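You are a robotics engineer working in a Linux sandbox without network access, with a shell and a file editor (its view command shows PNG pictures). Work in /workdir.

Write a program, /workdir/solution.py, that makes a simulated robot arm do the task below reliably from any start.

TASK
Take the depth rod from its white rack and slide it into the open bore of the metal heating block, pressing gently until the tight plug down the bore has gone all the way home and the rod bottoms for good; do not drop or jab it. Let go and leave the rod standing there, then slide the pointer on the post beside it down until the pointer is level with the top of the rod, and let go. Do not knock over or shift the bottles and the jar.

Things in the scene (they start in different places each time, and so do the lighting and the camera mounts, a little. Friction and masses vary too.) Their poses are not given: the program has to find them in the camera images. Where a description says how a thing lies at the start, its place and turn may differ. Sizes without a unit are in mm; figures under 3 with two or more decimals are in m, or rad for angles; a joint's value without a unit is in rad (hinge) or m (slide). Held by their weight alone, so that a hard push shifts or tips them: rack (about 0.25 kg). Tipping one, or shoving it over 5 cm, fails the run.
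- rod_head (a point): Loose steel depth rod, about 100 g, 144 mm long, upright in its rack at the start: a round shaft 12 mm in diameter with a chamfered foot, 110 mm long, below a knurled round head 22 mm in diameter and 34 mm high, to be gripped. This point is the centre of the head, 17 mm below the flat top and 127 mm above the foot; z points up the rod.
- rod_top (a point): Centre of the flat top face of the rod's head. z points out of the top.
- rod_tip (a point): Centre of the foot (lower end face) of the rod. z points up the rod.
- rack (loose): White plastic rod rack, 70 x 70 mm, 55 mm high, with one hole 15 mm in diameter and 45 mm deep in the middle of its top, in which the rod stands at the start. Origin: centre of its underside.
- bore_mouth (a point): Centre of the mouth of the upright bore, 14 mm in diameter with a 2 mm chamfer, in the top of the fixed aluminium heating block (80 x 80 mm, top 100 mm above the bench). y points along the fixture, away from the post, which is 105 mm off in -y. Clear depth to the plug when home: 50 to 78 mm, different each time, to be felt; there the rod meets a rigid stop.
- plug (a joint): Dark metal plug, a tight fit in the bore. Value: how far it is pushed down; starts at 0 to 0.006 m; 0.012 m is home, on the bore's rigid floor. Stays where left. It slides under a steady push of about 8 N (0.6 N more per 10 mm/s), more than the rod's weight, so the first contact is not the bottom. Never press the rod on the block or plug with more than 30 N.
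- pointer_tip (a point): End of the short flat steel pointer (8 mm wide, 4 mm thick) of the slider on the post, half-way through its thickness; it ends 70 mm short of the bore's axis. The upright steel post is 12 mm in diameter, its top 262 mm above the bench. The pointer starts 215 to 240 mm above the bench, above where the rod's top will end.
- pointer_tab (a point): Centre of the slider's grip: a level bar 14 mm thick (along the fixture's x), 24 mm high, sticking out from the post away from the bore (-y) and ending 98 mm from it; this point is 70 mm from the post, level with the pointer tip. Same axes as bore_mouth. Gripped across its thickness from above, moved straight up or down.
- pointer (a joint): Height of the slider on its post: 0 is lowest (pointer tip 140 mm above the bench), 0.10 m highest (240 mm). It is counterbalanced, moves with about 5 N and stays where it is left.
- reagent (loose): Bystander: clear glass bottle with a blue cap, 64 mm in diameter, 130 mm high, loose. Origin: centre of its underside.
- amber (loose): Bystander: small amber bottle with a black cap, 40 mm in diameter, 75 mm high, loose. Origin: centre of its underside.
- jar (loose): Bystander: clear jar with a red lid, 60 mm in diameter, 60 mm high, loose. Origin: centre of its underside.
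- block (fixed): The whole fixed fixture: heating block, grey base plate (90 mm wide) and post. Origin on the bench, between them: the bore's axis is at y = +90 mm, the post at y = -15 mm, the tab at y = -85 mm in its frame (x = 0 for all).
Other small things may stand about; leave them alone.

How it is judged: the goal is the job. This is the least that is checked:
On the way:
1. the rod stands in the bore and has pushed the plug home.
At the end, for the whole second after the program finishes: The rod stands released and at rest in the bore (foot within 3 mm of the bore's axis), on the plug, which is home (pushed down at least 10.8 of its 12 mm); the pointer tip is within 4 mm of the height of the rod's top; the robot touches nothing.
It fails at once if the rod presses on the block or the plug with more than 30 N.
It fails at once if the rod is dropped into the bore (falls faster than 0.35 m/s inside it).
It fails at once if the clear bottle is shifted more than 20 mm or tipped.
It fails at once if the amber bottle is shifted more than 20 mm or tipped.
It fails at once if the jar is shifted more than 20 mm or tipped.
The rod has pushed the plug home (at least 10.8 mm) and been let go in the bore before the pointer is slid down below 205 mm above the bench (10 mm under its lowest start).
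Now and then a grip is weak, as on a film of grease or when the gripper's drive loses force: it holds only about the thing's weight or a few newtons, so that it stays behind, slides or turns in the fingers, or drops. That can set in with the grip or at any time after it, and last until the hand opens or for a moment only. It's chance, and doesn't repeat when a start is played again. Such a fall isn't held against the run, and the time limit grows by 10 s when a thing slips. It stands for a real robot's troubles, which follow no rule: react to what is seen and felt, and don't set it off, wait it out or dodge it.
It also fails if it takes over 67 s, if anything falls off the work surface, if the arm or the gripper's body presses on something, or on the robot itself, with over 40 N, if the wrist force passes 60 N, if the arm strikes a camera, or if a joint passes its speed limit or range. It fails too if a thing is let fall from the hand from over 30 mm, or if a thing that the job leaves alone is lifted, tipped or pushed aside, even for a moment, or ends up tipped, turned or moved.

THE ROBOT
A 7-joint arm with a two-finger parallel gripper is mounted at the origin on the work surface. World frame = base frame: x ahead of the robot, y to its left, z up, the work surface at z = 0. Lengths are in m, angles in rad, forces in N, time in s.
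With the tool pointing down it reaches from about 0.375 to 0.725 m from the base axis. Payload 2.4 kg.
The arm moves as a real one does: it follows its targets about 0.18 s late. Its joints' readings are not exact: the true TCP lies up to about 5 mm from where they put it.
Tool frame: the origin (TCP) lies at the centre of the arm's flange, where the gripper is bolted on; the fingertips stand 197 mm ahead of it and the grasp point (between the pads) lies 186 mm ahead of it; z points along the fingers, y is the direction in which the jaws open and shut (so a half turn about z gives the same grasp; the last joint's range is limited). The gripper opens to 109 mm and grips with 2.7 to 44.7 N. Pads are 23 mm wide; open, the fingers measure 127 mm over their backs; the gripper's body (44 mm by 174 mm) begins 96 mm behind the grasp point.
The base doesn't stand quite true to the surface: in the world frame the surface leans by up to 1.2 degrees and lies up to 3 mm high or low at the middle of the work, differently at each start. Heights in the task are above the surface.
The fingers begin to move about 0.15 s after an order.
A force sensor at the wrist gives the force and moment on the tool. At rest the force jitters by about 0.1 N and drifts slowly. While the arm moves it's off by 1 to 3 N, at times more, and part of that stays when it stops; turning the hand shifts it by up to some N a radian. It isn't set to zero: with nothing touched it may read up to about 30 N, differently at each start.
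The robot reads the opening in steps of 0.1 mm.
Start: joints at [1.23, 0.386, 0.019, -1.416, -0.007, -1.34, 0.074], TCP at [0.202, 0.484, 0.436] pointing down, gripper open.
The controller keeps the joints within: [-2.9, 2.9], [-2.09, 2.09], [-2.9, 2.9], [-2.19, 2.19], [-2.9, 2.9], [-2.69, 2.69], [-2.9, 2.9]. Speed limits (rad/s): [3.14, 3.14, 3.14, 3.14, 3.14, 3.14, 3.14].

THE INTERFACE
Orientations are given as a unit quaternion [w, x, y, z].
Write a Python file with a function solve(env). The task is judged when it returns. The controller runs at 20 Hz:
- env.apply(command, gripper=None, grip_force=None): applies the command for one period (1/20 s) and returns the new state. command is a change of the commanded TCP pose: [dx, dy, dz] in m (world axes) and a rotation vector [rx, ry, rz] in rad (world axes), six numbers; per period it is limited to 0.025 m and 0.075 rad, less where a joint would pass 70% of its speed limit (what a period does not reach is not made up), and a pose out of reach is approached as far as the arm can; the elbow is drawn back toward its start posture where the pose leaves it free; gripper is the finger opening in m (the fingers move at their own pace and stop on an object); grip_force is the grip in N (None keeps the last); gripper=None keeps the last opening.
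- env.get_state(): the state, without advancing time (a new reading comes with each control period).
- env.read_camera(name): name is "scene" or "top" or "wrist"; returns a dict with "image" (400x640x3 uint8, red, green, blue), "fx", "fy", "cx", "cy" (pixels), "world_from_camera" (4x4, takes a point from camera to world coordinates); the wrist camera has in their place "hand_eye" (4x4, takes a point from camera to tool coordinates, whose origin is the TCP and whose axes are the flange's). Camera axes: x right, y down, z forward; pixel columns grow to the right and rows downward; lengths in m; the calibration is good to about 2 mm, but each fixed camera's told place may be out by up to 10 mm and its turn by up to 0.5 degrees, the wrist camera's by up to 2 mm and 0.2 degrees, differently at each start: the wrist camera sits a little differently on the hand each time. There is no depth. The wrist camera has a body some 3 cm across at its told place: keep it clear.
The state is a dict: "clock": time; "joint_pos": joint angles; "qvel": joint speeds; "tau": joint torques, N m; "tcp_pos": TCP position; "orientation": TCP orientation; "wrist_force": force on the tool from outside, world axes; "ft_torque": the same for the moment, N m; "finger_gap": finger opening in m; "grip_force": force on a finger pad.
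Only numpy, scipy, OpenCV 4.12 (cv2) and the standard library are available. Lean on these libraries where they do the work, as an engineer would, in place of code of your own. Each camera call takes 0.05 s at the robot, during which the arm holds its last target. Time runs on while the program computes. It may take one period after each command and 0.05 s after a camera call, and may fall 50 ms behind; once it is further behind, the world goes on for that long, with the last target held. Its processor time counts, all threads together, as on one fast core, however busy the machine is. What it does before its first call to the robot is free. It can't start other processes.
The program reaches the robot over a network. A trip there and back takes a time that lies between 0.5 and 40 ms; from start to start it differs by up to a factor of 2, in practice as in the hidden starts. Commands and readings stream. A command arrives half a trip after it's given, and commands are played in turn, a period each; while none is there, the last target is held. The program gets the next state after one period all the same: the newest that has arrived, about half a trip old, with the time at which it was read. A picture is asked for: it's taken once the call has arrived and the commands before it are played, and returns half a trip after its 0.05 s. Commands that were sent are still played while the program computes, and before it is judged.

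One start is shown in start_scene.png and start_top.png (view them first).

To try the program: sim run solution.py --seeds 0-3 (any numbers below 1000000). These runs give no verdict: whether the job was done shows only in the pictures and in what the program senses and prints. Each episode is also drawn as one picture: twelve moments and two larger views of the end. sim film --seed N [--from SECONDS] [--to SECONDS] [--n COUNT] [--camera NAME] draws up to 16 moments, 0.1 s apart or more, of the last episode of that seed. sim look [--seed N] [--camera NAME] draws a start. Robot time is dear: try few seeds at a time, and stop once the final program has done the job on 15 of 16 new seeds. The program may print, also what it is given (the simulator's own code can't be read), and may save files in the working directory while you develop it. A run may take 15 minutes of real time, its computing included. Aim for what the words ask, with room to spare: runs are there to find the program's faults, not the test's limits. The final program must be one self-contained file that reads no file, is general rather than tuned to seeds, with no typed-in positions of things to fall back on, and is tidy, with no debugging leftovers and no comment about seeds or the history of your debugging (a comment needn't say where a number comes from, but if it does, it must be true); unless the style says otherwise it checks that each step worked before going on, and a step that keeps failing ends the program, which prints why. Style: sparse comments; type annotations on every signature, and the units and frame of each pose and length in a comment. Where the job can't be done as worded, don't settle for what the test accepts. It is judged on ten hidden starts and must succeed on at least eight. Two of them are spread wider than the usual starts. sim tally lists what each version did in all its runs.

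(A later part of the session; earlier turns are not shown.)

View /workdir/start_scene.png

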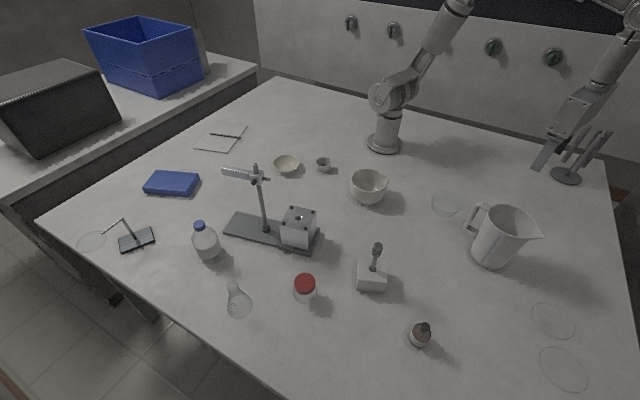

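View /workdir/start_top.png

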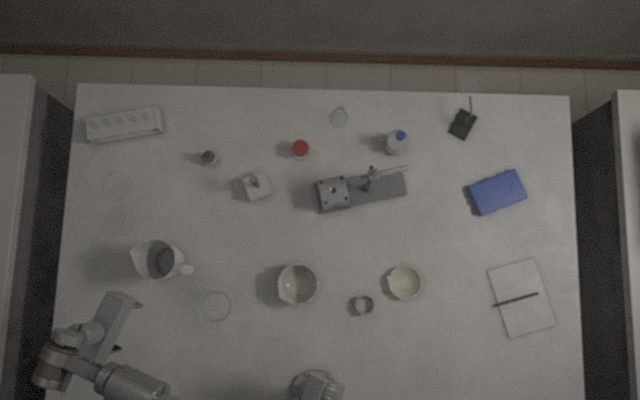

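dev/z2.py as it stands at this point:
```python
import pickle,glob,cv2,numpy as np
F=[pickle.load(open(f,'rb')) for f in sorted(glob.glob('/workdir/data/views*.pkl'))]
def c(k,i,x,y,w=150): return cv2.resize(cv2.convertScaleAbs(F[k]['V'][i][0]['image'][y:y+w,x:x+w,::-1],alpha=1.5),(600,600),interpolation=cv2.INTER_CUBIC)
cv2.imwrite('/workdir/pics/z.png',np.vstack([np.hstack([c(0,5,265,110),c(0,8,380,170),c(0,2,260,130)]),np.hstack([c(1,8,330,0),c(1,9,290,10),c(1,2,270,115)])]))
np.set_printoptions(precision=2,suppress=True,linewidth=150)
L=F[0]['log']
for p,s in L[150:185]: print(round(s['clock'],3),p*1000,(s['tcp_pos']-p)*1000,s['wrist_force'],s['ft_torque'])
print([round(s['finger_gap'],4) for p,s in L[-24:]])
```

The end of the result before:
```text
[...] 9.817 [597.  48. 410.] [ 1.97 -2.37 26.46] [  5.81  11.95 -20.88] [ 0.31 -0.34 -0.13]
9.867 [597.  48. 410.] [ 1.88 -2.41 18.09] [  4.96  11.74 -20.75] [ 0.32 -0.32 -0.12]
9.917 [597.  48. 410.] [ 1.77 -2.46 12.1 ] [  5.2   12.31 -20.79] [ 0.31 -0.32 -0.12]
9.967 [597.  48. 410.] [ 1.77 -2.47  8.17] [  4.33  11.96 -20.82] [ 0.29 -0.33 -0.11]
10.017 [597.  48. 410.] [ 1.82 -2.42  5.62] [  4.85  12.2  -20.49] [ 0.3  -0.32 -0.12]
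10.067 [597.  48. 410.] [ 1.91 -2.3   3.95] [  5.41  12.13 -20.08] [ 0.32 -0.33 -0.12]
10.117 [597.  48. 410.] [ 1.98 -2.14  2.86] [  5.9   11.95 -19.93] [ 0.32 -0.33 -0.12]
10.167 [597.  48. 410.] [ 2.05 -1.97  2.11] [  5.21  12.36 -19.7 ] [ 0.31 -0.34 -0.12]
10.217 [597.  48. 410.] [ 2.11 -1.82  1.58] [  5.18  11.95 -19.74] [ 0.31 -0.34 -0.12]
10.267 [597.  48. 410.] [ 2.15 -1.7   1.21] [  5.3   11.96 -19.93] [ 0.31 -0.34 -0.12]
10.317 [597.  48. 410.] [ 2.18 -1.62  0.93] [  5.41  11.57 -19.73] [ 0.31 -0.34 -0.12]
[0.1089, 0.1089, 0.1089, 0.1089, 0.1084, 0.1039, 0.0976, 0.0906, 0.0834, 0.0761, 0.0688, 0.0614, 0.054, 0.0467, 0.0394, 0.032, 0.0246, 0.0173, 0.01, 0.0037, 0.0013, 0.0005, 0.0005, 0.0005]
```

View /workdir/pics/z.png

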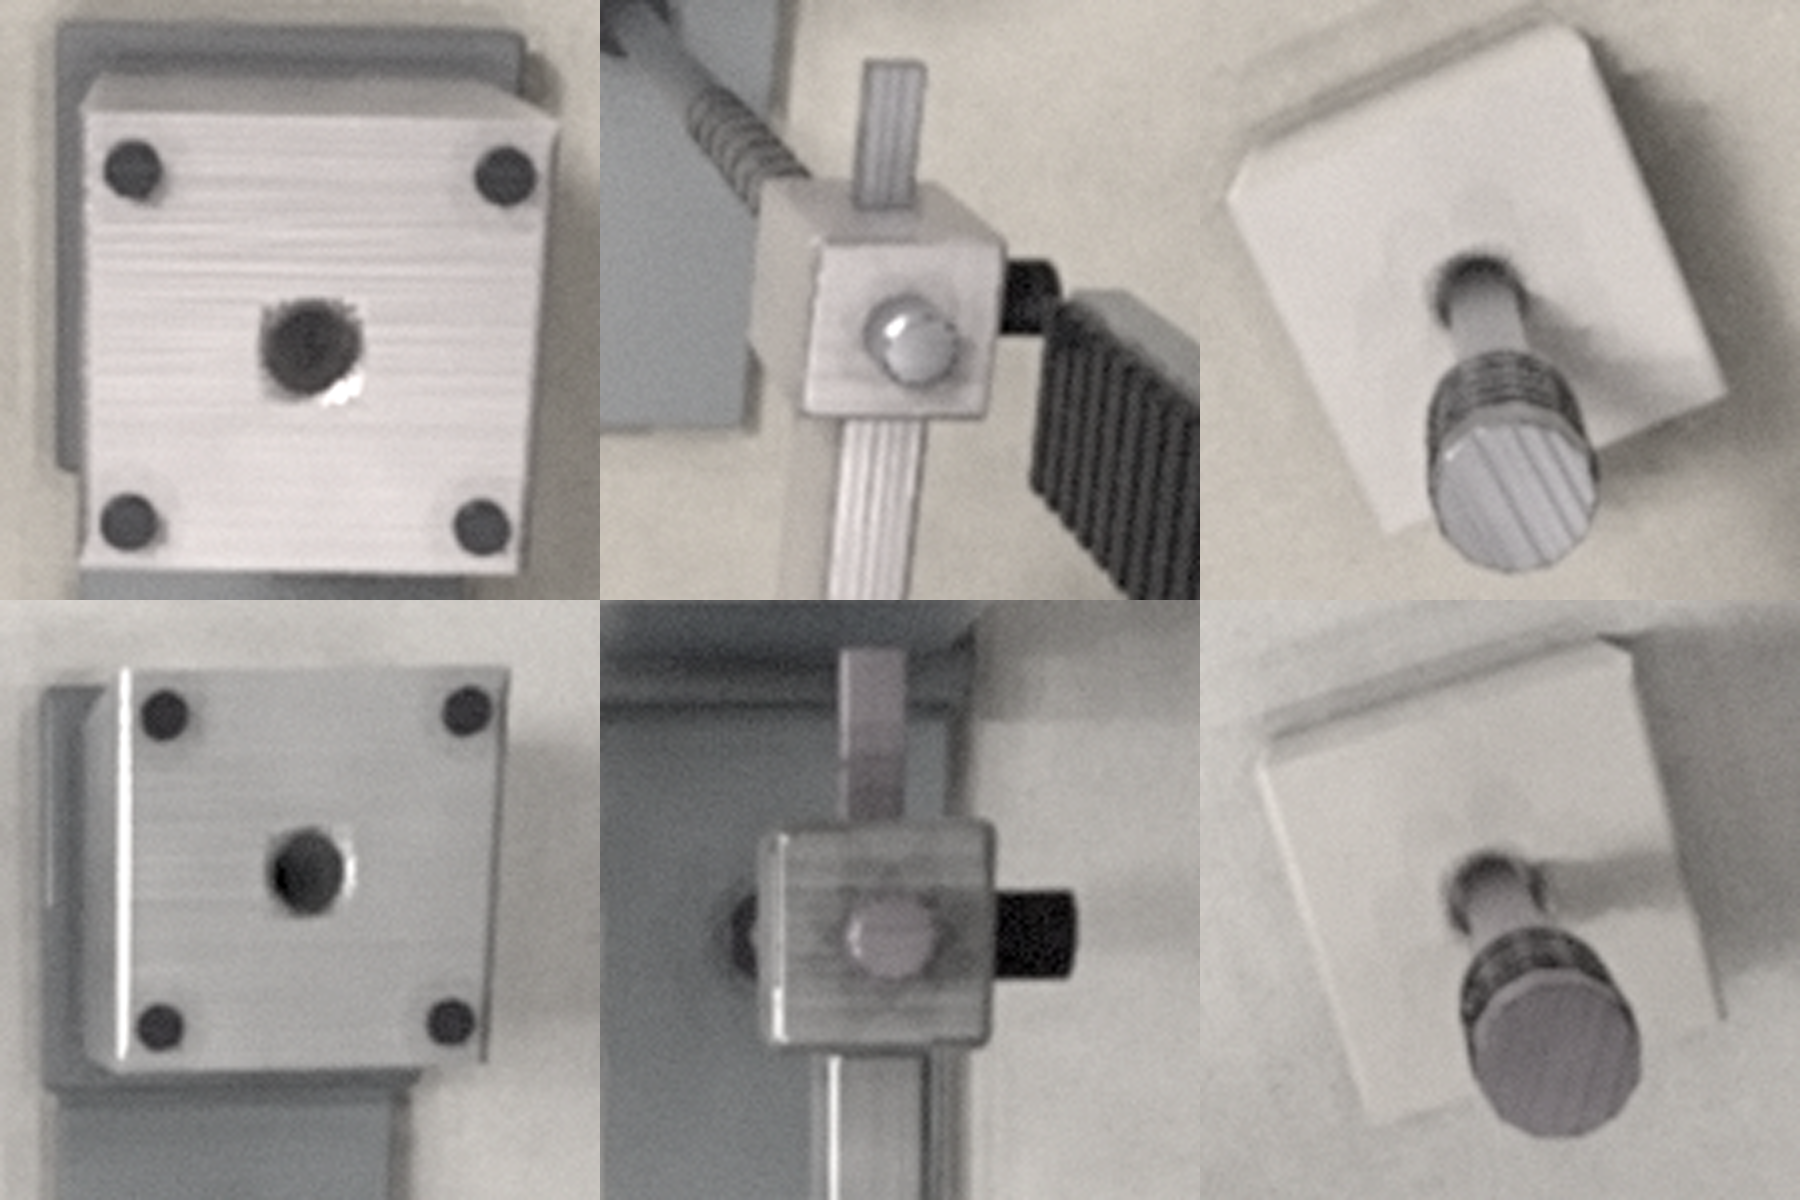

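```bash
cd /workdir; cat > dev/calib.py <<'E'
import pickle,glob,cv2,numpy as np,sys
from scipy.spatial.transform import Rotation as Ro
from scipy.optimize import least_squares
from scipy.ndimage import map_coordinates
np.set_printoptions(precision=2,suppress=True,linewidth=170)
F=[pickle.load(open(f,'rb')) for f in sorted(glob.glob('/workdir/data/views*.pkl'))]
def cam(c,s):
    T=np.eye(4); T[:3,:3]=Ro.from_quat(s['orientation'],scalar_first=True).as_matrix(); T[:3,3]=s['tcp_pos']; return T@c['hand_eye']
# clicked-free start: screws by blob centroid
def proj(c,T,P):
    q=(P-T[:3,3])@T[:3,:3]; return np.stack([c['fx']*q[...,0]/q[...,2]+c['cx'],c['fy']*q[...,1]/q[...,2]+c['cy']],-1)
for d in F:
    obs=[]
    for i in (4,5,6,7,8):
        c,s=d['V'][i]; T=cam(c,s); g=c['image'].astype(np.float32).mean(2)
        R=Ro.from_euler('z',d['th']).as_matrix()
        S=np.array([[1,1,0],[1,-1,0],[-1,-1,0],[-1,1,0],[0,0,0]])
        uv=proj(c,T,np.r_[d['b'],.1]+.031*S@R.T)
        n,l,st,ce=cv2.connectedComponentsWithStats((cv2.GaussianBlur(g,(0,0),.7)<.6*cv2.medianBlur(g.astype(np.uint8),31)).astype(np.uint8))
        ok=(st[:,4]>40)&(st[:,4]<500); ce=ce[ok]; ar=st[ok,4]
        j=np.linalg.norm(uv[:,None]-ce,axis=2).argmin(1); obs.append((c,T,ce[j],ar[j]))
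    def res(x,k=4):
        P=x[:3]+x[6]*S@Ro.from_rotvec(x[3:6]).as_matrix().T
        return np.concatenate([(proj(c,T,P)-u)[:k].ravel() for c,T,u,a in obs])
    r=least_squares(res,np.r_[d['b'],.1,0,0,d['th'],.031])
    print(r.x*1000,np.std(r.fun)); print(res(r.x,5).reshape(5,-1)); print(obs[1][3])
E
python3 dev/calib.py
```

```text
[ 600.36   49.62  101.5    54.83   38.68 -342.82   30.75] 0.40687306948924695
[[-0.11 -0.39  0.31 -0.27  0.16 -0.4  -0.06 -0.14  0.81  0.61]
 [ 0.19  0.04  0.98  0.09  0.15 -0.35  0.06  0.01  1.01  1.16]
 [ 0.02 -0.05  0.94  0.31  0.12 -0.1  -0.02  0.14  0.79  1.09]
 [-0.68  0.66 -0.06  0.61 -0.48 -0.22 -1.01 -0.2  -0.14  0.6 ]
 [-0.39  0.34 -0.82 -0.04 -0.04 -0.14  0.55  0.08  1.33  0.3 ]]
[153  88 139 149 423]
[520.04  66.49 103.64   8.26  18.09 -91.36  30.82] 0.2868081076988536
[[ 0.18 -0.07 -0.01 -0.28  0.09 -0.   -0.03 -0.39  1.16  0.48]
 [ 0.44 -0.1   0.39  0.01  0.72 -0.18  0.16 -0.15  1.82  1.  ]
 [ 0.17  0.04 -0.02  0.14  0.02  0.26 -0.02  0.02  1.37  0.69]
 [-0.88  0.35 -0.05  0.62 -0.43 -0.06 -0.46  0.23 -0.18 -0.16]
 [-0.2   0.09 -0.24 -0.24 -0.16 -0.15 -0.01 -0.03  1.41 -0.38]]
[142 139 145 154 435]
[ 565.99  -74.27   90.66  380.13  343.4  -262.02   31.36] 9.02242092299012
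[[ -2.01  -3.64  24.96  22.08  -3.08  -2.68   2.18   3.16  -1.61  -2.44]
 [ -2.48  -4.35 -11.87 -17.55  -2.8   -3.77   3.1    4.89  -1.49  -3.07]
 [ -1.64  -2.92  25.43  22.59  -2.77  -2.03   2.36   3.41  -1.26  -1.99]
 [ -1.33  -0.21  -5.14  -4.86  -2.09  -1.59  -0.69  -0.05  -1.08  -0.55]
 [ -4.33  -0.32 -14.78  -5.65  -4.05  -1.49   5.04   0.02  -2.29  -0.96]]
[125 114 118 134 453]
```

```bash
cd /workdir; cat > dev/calib2.py <<'E'
exec(open('/workdir/dev/calib.py').read().split('for d in F:')[0])
Z=np.array([0,0,1.])
def seg(a,b,n,pol=0):
    a,b=np.array(a,float),np.array(b,float); t=(np.arange(n)+.5)/n
    return np.c_[a+t[:,None]*(b-a),np.tile((b-a)/np.linalg.norm(b-a),(n,1)),np.full(n,pol)]
def circ(c,r,n,pol=0):
    a=np.arange(n)*2*np.pi/n
    return np.c_[np.array(c)+r*np.c_[np.cos(a),np.sin(a),0*a],-np.sin(a),np.cos(a),0*a,np.full(n,pol)]
def cyl(a,b,r,eye,n,pol=0):
    a,b=np.array(a,float),np.array(b,float); ax=(b-a)/np.linalg.norm(b-a); e=eye-a; e=e-ax*(e@ax); d=np.linalg.norm(e); e/=d
    s=np.cross(ax,e); k=min(r/d,.99); o1=r*(k*e+np.sqrt(1-k*k)*s); o2=r*(k*e-np.sqrt(1-k*k)*s)
    return np.r_[seg(a+o1,b+o1,n,pol),seg(b+o2,a+o2,n,pol)]
DIM=dict(sz=101.,sr=4.7,sp=31.,bh=40.,pz=10.,pe=-200.,pw=45.,cr=11.,cz=18.,bw=16.,bz=15.,kr=6.5,kx=29.,kz=0.,tw=7.,tz=12.,te=-203.,ptw=4.,pte=-70.,pf=50.,pfz=20.,pfw=48.)
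FREE=['sz','sr','bh','pz','pe','pw','cr','cz','bw','bz','kr','kx','kz','tw','te','ptw','pte']
def model(x,D,eye):
    R=Ro.from_rotvec([x[3],x[4],0]).as_matrix()@Ro.from_euler('z',x[5]).as_matrix(); e=(eye-x[:3])@R*1000; h=x[6]*1000
    g=type('D',(),D); E=[]
    for sx in(-1,1):
        for sy in(-1,1): E.append(circ([sx*g.sp,sy*g.sp,g.sz],g.sr,12,1))
    b=g.bh; c=[[b,-b,100],[b,b,100],[-b,b,100],[-b,-b,100]]
    E+=[seg(c[i],c[(i+1)%4],8) for i in range(4)]
    E+=[seg([g.pw,g.pe,g.pz],[g.pw,-100,g.pz],8,1),seg([-g.pw,-100,g.pz],[-g.pw,g.pe,g.pz],8,1),seg([-g.pw,g.pe,g.pz],[g.pw,g.pe,g.pz],10,1)]
    E+=[circ([0,-105,g.cz],g.cr,12,1)]
    if np.hypot(e[0],e[1]+105)>30: E+=[cyl([0,-105,40],[0,-105,150],6,e,8)]
    b=g.bw; z=h+g.bz; c=[[b,-105-b,z],[b,-105+b,z],[-b,-105+b,z],[-b,-105-b,z]]
    E+=[seg(c[i],c[(i+1)%4],6) for i in range(4)]
    E+=[cyl([21,-105,h+g.kz],[g.kx-1,-105,h+g.kz],g.kr,e,4,1),seg([g.kx,-108,h+g.kz+(g.kr if e[0]<g.kx else -g.kr)],[g.kx,-102,h+g.kz+(g.kr if e[0]<g.kx else -g.kr)],3,1)]
    z=h+g.tz
    E+=[seg([g.tw,g.te,z],[g.tw,-125,z],10),seg([-g.tw,-125,z],[-g.tw,g.te,z],10),seg([-g.tw+1,g.te,z],[g.tw-1,g.te,z],6)]
    z=h+2
    E+=[seg([g.ptw,-85,z],[g.ptw,g.pte,z],5),seg([-g.ptw,g.pte,z],[-g.ptw,-85,z],5),seg([-3,g.pte,z],[3,g.pte,z],4)]
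    E+=[circ([0,-105,262],5.7,10)]
    E=np.vstack(E); return x[:3]+E[:,:3]@R.T/1000,E[:,3:6]@R.T,E[:,6]
def find(c,T,g,P,D,pol,rad):
    u=proj(c,T,P); t=proj(c,T,P+1e-4*D)-u; t/=np.linalg.norm(t,axis=1)[:,None]; n=np.c_[-t[:,1],t[:,0]]
    s=np.arange(-rad-.5,rad+.6,.5); q=u[:,None]+s[:,None]*n[:,None]
    v=map_coordinates(g,[q[...,1],q[...,0]],order=1,mode='nearest'); d=v[:,2:]-v[:,:-2]; s=s[1:-1]
    d=np.where(pol[:,None]==0,np.abs(d),d*pol[:,None]); j=(d*np.exp(-.5*(s/rad)**2)).argmax(1); ok=(j>0)&(j<len(s)-1); j=j.clip(1,len(s)-2); r=np.arange(len(j))
    a,b,cc=d[r,j-1],d[r,j],d[r,j+1]; off=s[j]+.5*np.clip((a-cc)/(2*(a-2*b+cc)-1e-9),-1,1)
    ok&=(b>.025)&(u>3).all(1)&(u<[636,396]).all(1)
    return u+off[:,None]*n,n,ok*np.sqrt(np.clip(b/.1,0,1))
X=[np.array([.6004,.0496,0,0,0,-.343,.238]),np.array([.520,.0665,.002,0,0,-.091,.238]),np.array([.565,-.0745,0,0,0,-.27,.238])]
VS=[(4,5,7,8,9)]*3
views=[(k,d['V'][i][0],cam(*d['V'][i]),cv2.GaussianBlur(np.log(d['V'][i][0]['image'].astype(np.float32).mean(2)+20),(0,0),.7)) for k,d in enumerate(F) for i in VS[k]]
def unpack(p): 
    D=dict(DIM); D.update(zip(FREE,p[21:21+len(FREE)]*1000)); return p[:21].reshape(3,7),D,p[21+len(FREE):].reshape(-1,2)
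p=np.r_[np.concatenate(X),[DIM[k]/1000 for k in FREE],np.zeros(2*len(views))]; p0=p.copy()
def draw(p):
    X,D,o=unpack(p); ims=[]
    for vi,(k,c,T,g) in enumerate(views):
        im=cv2.resize(cv2.convertScaleAbs(c['image'][...,::-1],alpha=1.5),None,fx=2,fy=2,interpolation=cv2.INTER_CUBIC)
        for u in proj(c,T,model(X[k],D,T[:3,3])[0])+o[vi]: cv2.circle(im,tuple(np.round((u*2+.5)*8).astype(int)),8,(0,0,255),-1,cv2.LINE_AA,3)
        ims.append(im[:,(400,520,380,650,520)[vi%5]:][:,:380])
    cv2.imwrite('/workdir/pics/z.png',np.vstack([np.hstack(ims[r*5:r*5+5]) for r in (0,2)]))
for it,rad in enumerate((8,8,6,5,4,3,2,2)):
    X,D,o=unpack(p); M=[find(c,T,g,*model(X[k],D,T[:3,3]),rad) for k,c,T,g in views]
    N=[len(m[0]) for m in M]
    def res(p):
        X,D,o=unpack(p)
        r=[((proj(c,T,model(X[k],D,T[:3,3])[0])+o[i]-m[0])*m[1]).sum(1)*m[2] for i,((k,c,T,g),m) in enumerate(zip(views,M))]
        return np.concatenate(r+[(p-p0)[21:21+len(FREE)]*(200 if it else 2000),o.ravel()*2])
    r=least_squares(res,p,loss='cauchy',f_scale=rad/5,x_scale='jac',max_nfev=6); p=r.x
    print(np.median(np.abs(r.fun)))
X,D,o=unpack(p); print(X*1000); print({k:round(float(v),1) for k,v in D.items()}); print(o.T); draw(p)
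E
time python3 dev/calib2.py
```

View /workdir/pics/z.png

```text
0.373594614278177
0.38203845770092903
0.3033039909022027
0.25712526939737257
0.23919691586210637
0.19587137202997074
0.15015926508674687
0.1497466916775959
[[ 599.81   50.76   -0.07   12.09    6.41 -342.45  240.44]
 [ 518.41   66.55    1.4     3.22   17.37  -91.7   237.63]
 [ 568.48  -75.57   -4.08    4.43  -10.23 -251.23  230.47]]
{'sz': 101.7, 'sr': 4.7, 'sp': 31.0, 'bh': 40.1, 'pz': 19.0, 'pe': -192.9, 'pw': 48.2, 'cr': 12.8, 'cz': 16.5, 'bw': 12.8, 'bz': 14.8, 'kr': 5.3, 'kx': 25.6, 'kz': -0.7, 'tw': 5.9, 'tz': 12.0, 'te': -200.9, 'ptw': 4.0, 'pte': -69.8, 'pf': 50.0, 'pfz': 20.0, 'pfw': 48.0}
[[-0.09 -0.47  0.16 -0.05  0.1  -0.37 -0.68  0.18 -0.02  0.2  -0.14 -0.86  0.14  0.03  0.9 ]
 [ 0.3   0.19 -0.22 -0.05 -0.01 -0.05  0.05 -0.3  -0.1   0.12  0.23  0.22 -0.12  0.01 -0.15]]

real	0m47.858s
user	1m0.772s
sys	0m0.156s
```

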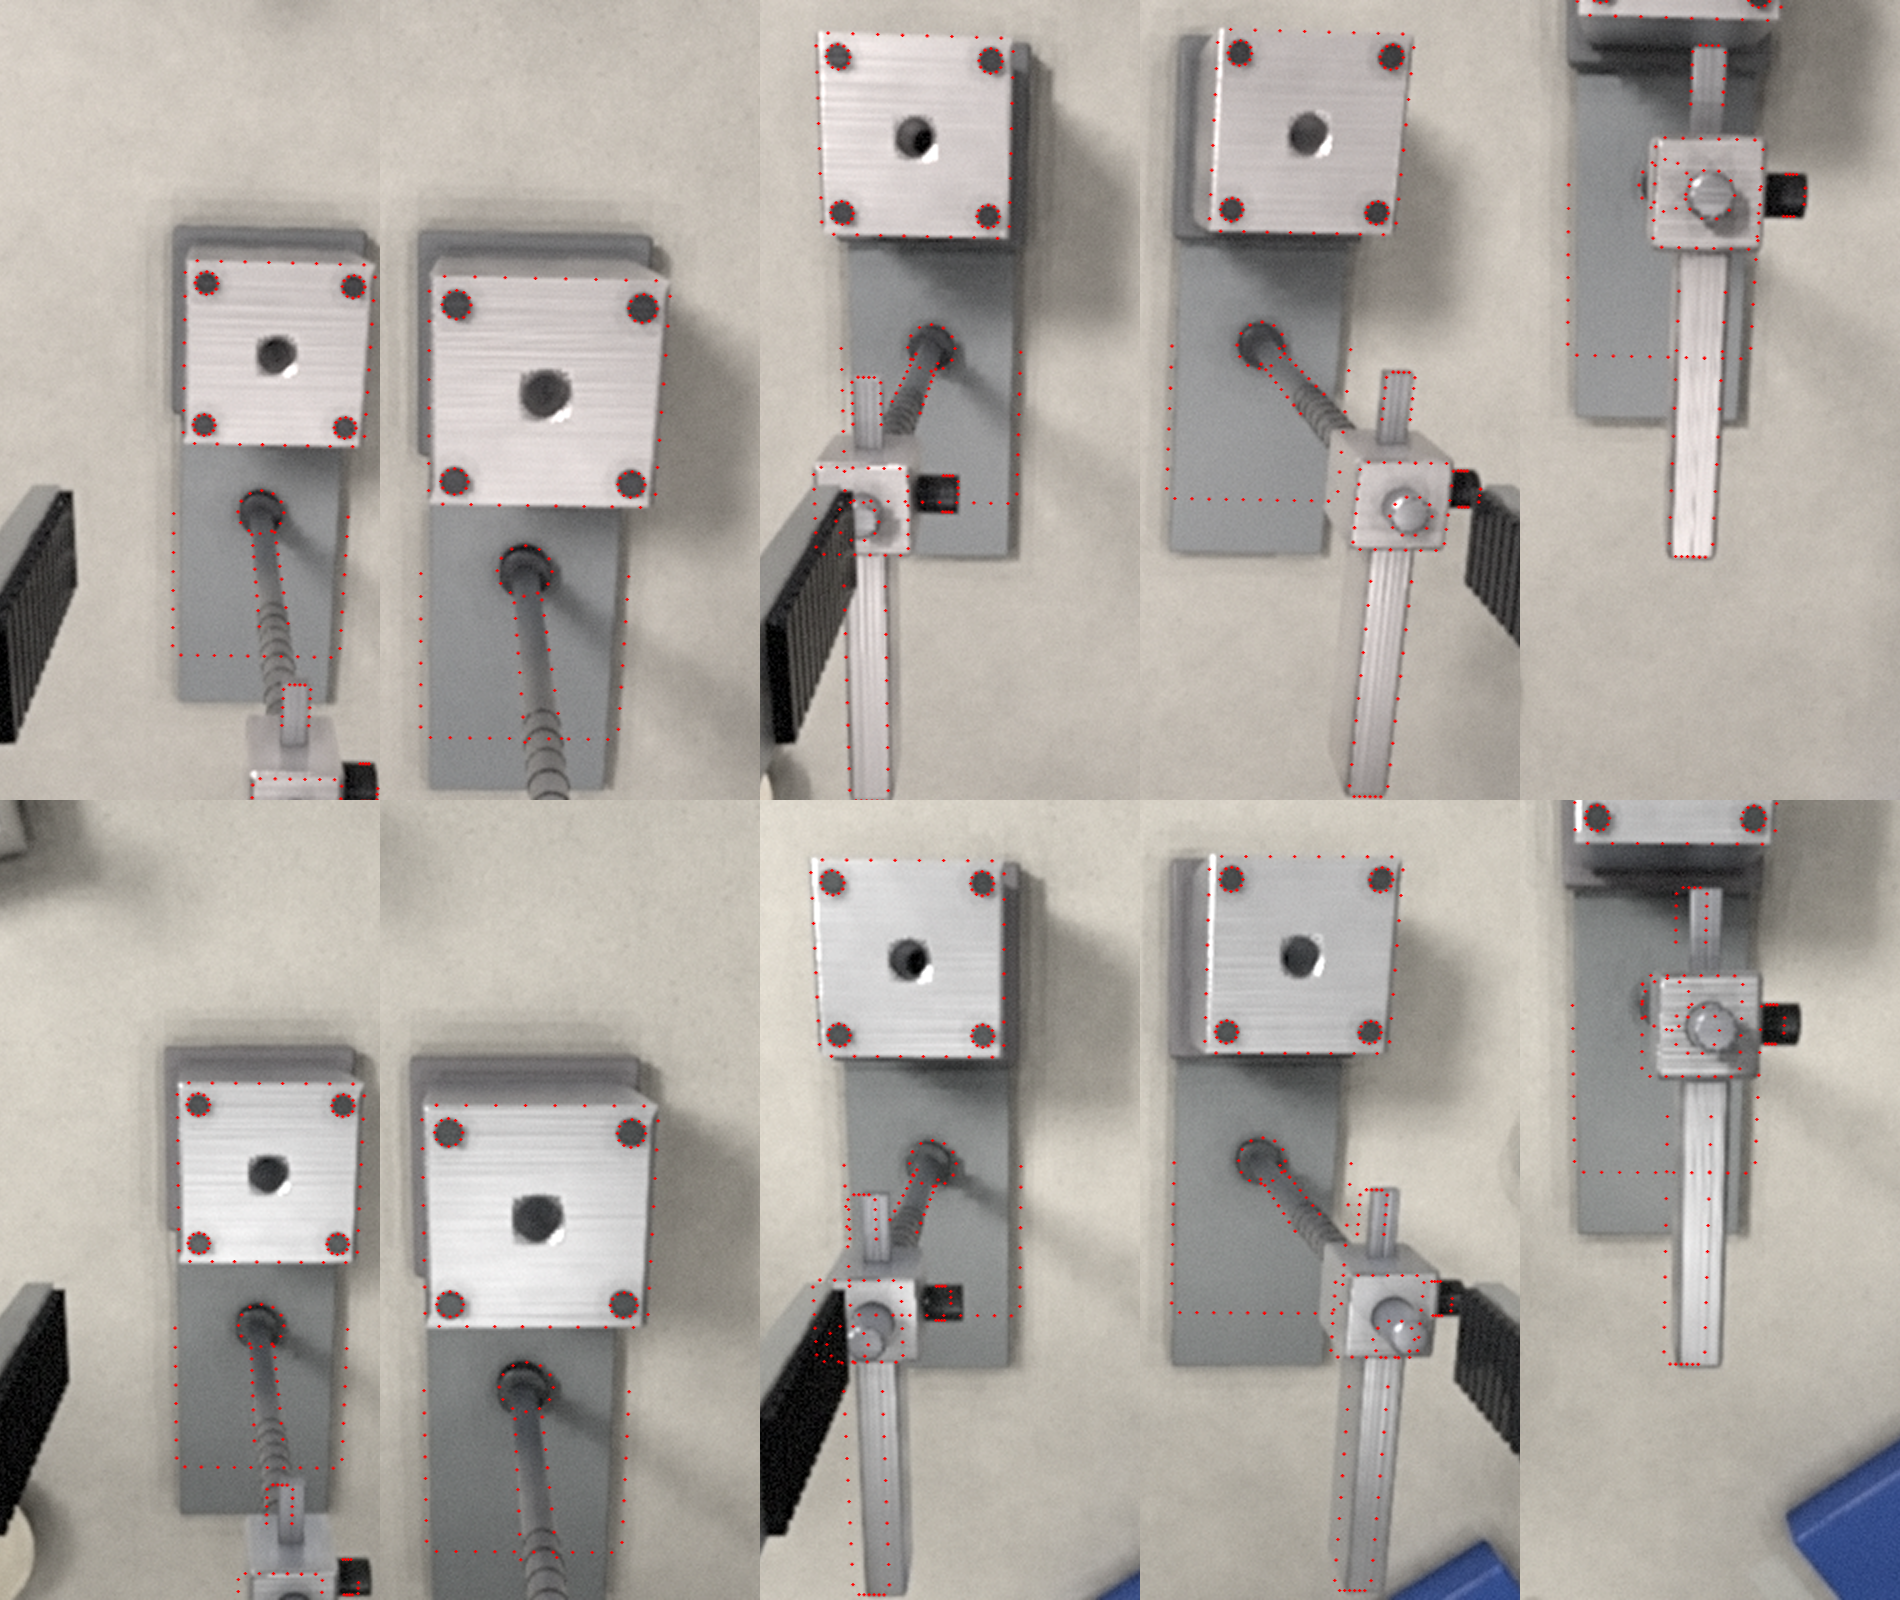

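```bash
cd /workdir; sed -i 's/pe=-200./pe=-230./; s/bw=16./bw=13./; s/kr=6.5,kx=29./kr=5.2,kx=25./; s/cr=11.,cz=18./cr=12.,cz=16./; s/cyl(\[21,/cyl([17,/; s/np.array(\[.565,-.0745,0,0,0,-.27,.238\])/np.array([.5675,-.0755,-.004,0.004,0.003,-.246,.229])/; s/np.array(\[.6004,.0496,0,0,0,-.343,.238\])/np.array([.5998,.0507,0,.012,.006,-.3424,.240])/; s/np.array(\[.520,.0665,.002,0,0,-.091,.238\])/np.array([.5184,.0665,.0014,.003,.017,-.0917,.2376])/; s/(8,8,6,5,4,3,2,2)/(8,6,4,3,2,2)/' dev/calib2.py; OMP_NUM_THREADS=1 python3 dev/calib2.py
```

View /workdir/pics/z.png

```text
Traceback (most recent call last):
  File "/workdir/dev/calib2.py", line 62, in <module>
    r=least_squares(res,p,loss='cauchy',f_scale=rad/5,x_scale='jac',max_nfev=6); p=r.x
  File "/workdir/dev/calib2.py", line 60, in res
    r=[((proj(c,T,model(X[k],D,T[:3,3])[0])+o[i]-m[0])*m[1]).sum(1)*m[2] for i,((k,c,T,g),m) in enumerate(zip(views,M))]
         ~~~~~~~~~~~~~~~~~~~~~~~~~~~~~~~~~~~~~~~^~~~~
ValueError: operands could not be broadcast together with shapes (219,2) (203,2)
```

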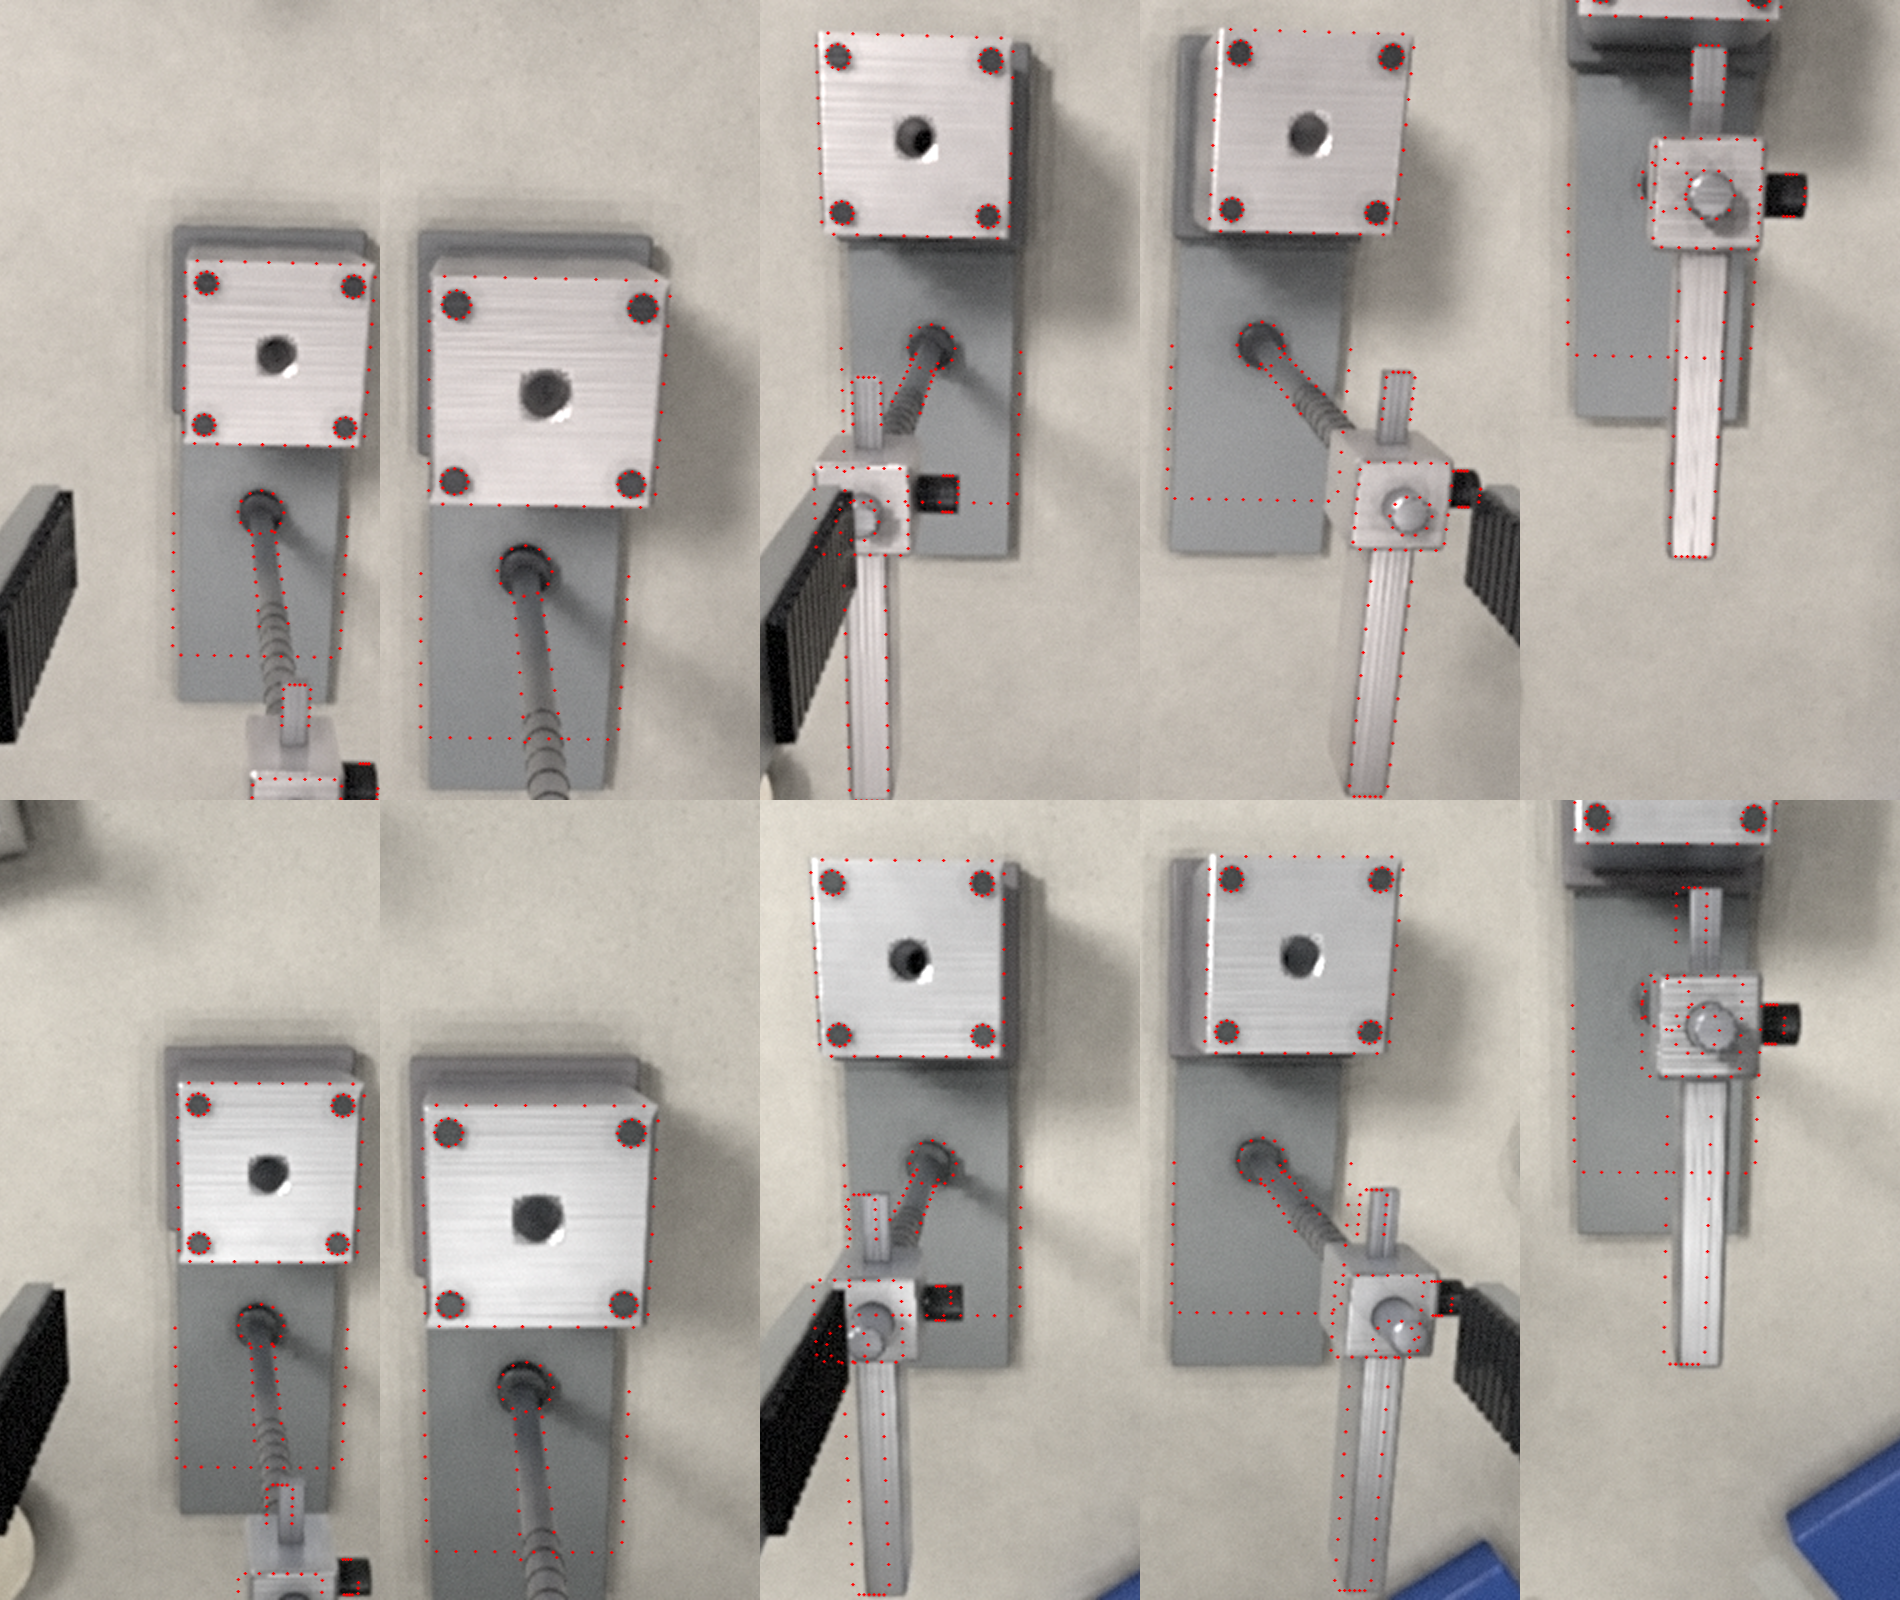

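```bash
cd /workdir; sed -i 's/e\[1\]+105)>30/e[1]+105)>55/' dev/calib2.py; OMP_NUM_THREADS=1 python3 dev/calib2.py
```

View /workdir/pics/z.png

```text
0.35886143762126665
0.3256405778416832
0.2593970192213695
0.21303940784104658
0.18075545810061155
0.18464740684436717
[[ 599.7    50.69    0.08   11.5     6.44 -342.16  240.37]
 [ 518.36   66.63    1.19    4.     17.49  -92.05  237.7 ]
 [ 565.83  -75.12   -3.8     9.12   16.47 -248.58  231.08]]
{'sz': 101.7, 'sr': 4.8, 'sp': 31.0, 'bh': 40.1, 'pz': 9.3, 'pe': -230.2, 'pw': 50.0, 'cr': 12.8, 'cz': 16.4, 'bw': 12.9, 'bz': 14.6, 'kr': 5.3, 'kx': 25.7, 'kz': -0.7, 'tw': 5.9, 'tz': 12.0, 'te': -200.8, 'ptw': 4.0, 'pte': -70.0, 'pf': 50.0, 'pfz': 20.0, 'pfw': 48.0}
[[-0.01 -0.32  0.28 -0.02  0.64 -0.35 -0.59  0.09  0.06  0.54  0.02 -0.66 -0.03  0.05  0.74]
 [ 0.17  0.09 -0.24 -0.07  0.03  0.    0.11 -0.32 -0.09 -0.05  0.05  0.23 -0.14 -0.08 -0.03]]
```

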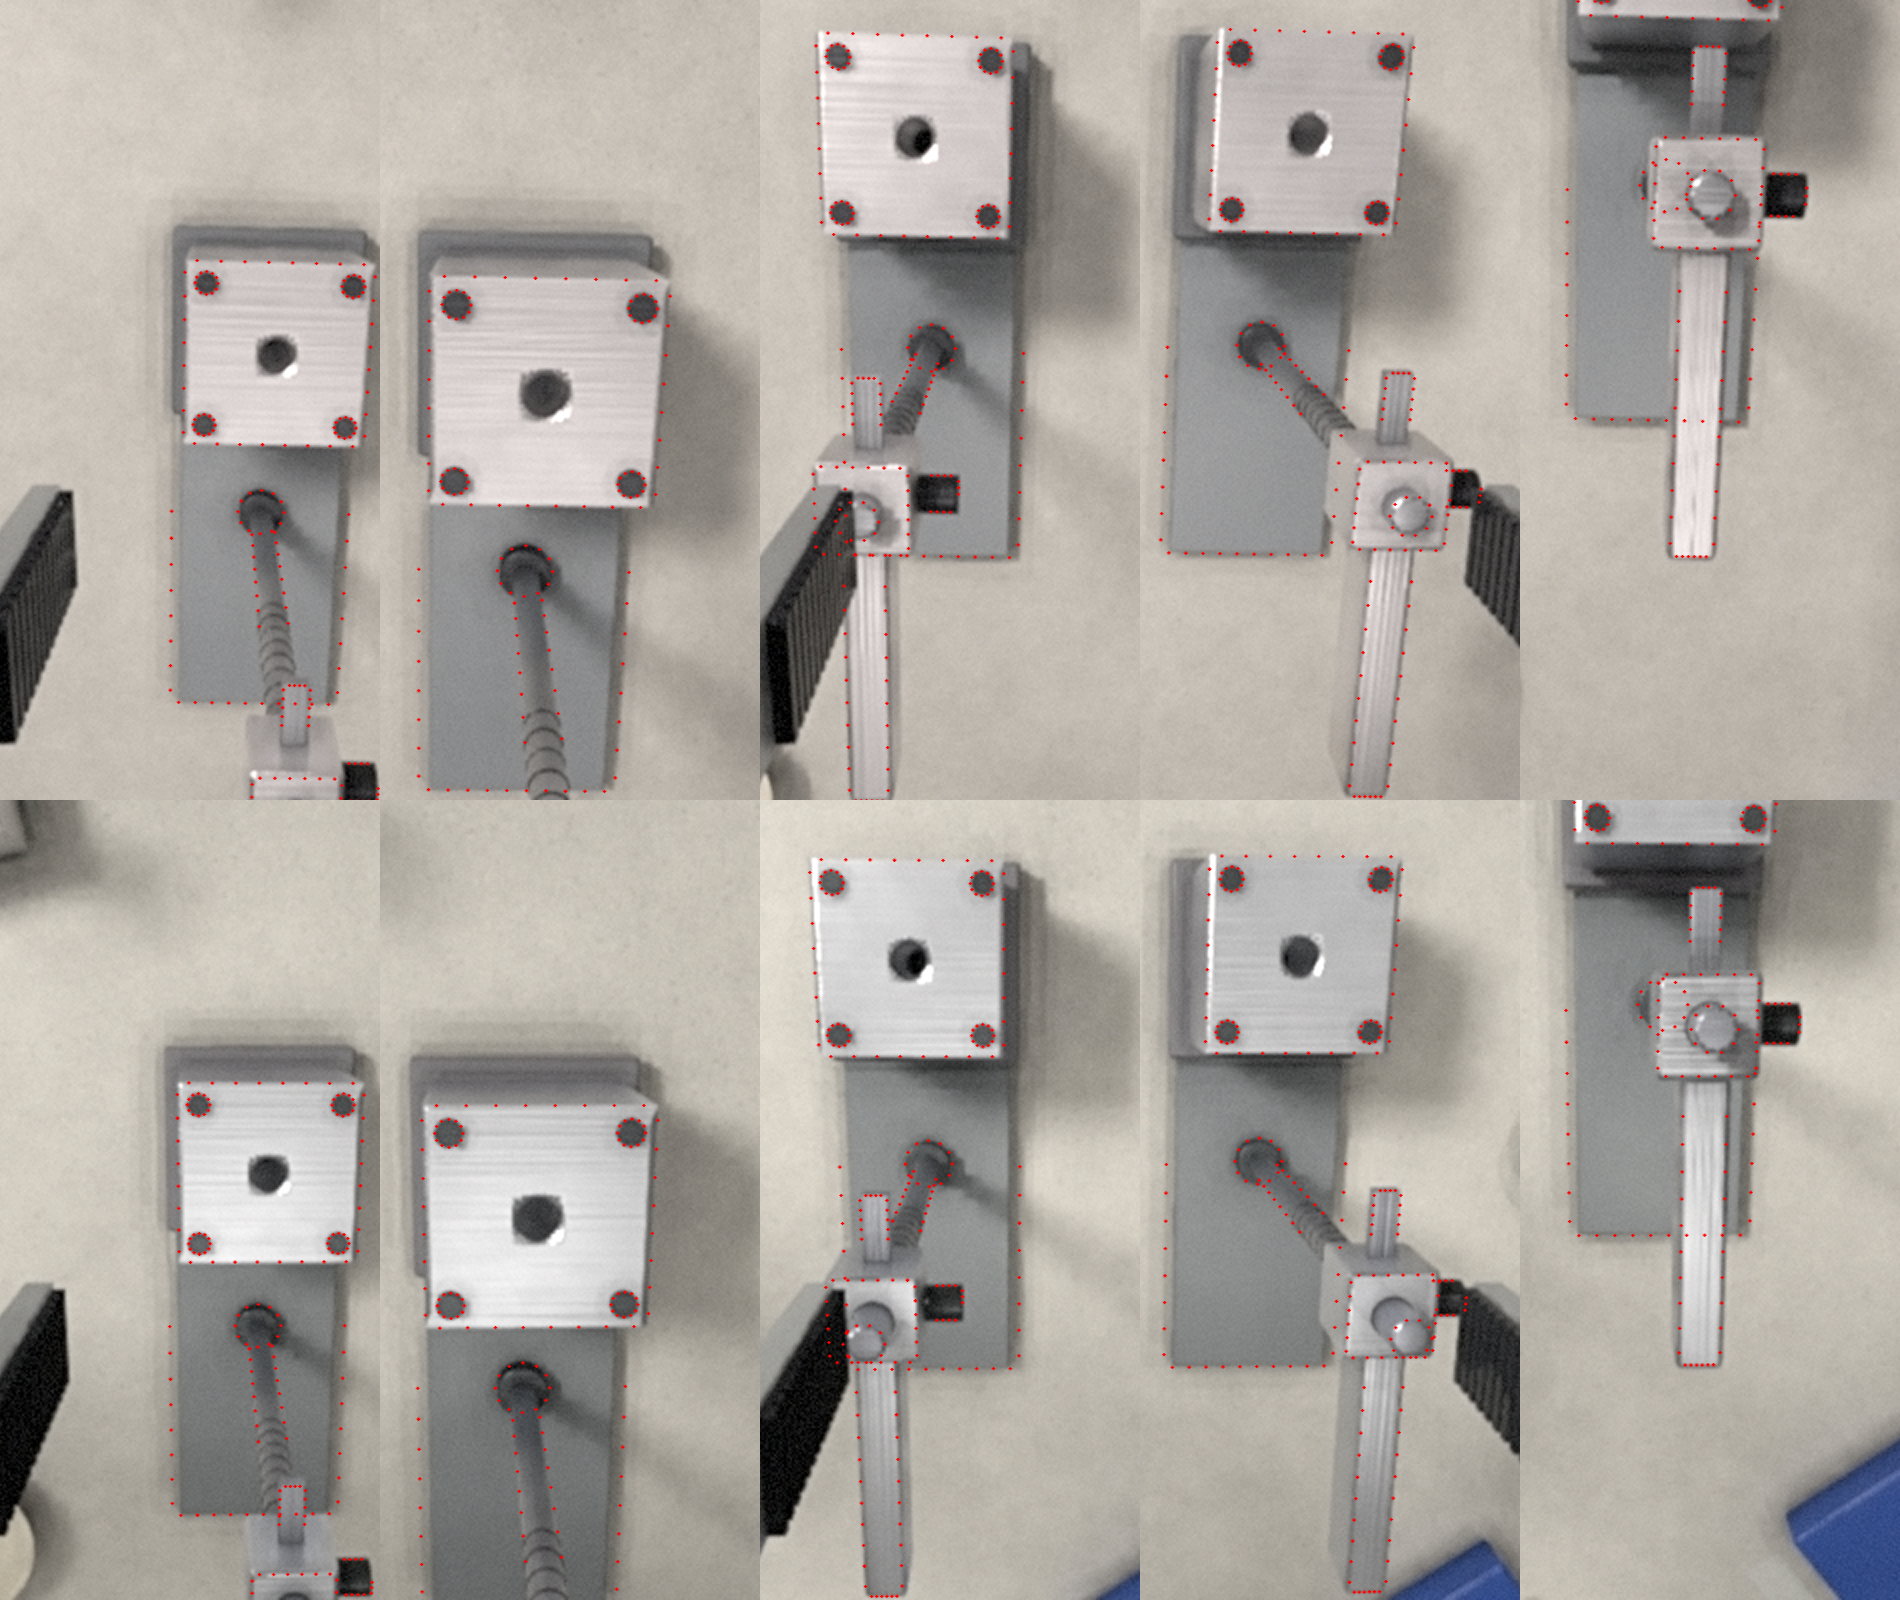

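```bash
cd /workdir; python3 - <<'E'
s=open('dev/calib2.py').read()
s=s.replace("'pe','pw','cr'","'pe','k1','fs','tz','cr'").replace("DIM=dict(","DIM=dict(k1=0.,fs=0.,").replace("(8,6,4,3,2,2)","(5,4,3,2,2)").replace("[.5675,-.0755,-.004,0.004,0.003,-.246,.229]","[.5658,-.0751,-.0038,0.009,0.016,-.2486,.231]")
s=s.replace("Z=np.array([0,0,1.])","""KK=[0,0]
def proj(c,T,P):
    q=(P-T[:3,3])@T[:3,:3]; q=q[:,:2]/q[:,2:]; q=q*(1+KK[1]+KK[0]*(q**2).sum(1,keepdims=True)); return q*c['fx']+[c['cx'],c['cy']]
""").replace("; return p[:21]","; KK[:]=D['k1']/50,D['fs']/200; return p[:21]")
open('dev/calib3.py','w').write(s)
E
OMP_NUM_THREADS=1 python3 dev/calib3.py
```

```text
0.22927628212335077
0.20136766135038178
0.17798871063755478
0.1512246413285287
0.1491699757775591
[[ 599.33   49.96   -2.33   10.59    7.68 -343.17  240.04]
 [ 518.28   65.85   -1.46    2.74   17.62  -92.15  237.55]
 [ 565.48  -75.88   -6.33    8.22   17.96 -249.62  230.84]]
{'k1': 0.2, 'fs': 1.5, 'sz': 101.5, 'sr': 4.8, 'sp': 31.0, 'bh': 40.2, 'pz': 8.1, 'pe': -230.3, 'pw': 45.0, 'cr': 12.8, 'cz': 15.8, 'bw': 12.8, 'bz': 15.1, 'kr': 5.3, 'kx': 25.7, 'kz': -0.2, 'tw': 5.8, 'tz': 12.9, 'te': -200.5, 'ptw': 4.1, 'pte': -70.0, 'pf': 50.0, 'pfz': 20.0, 'pfw': 48.0}
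[[ 0.02 -0.23  0.36 -0.07  0.59 -0.35 -0.58  0.16  0.01  0.45 -0.02 -0.59  0.07  0.    0.84]
 [ 0.15  0.   -0.15 -0.02  0.08  0.05  0.08 -0.25 -0.05 -0.03  0.    0.16 -0.06 -0.05 -0.02]]
```

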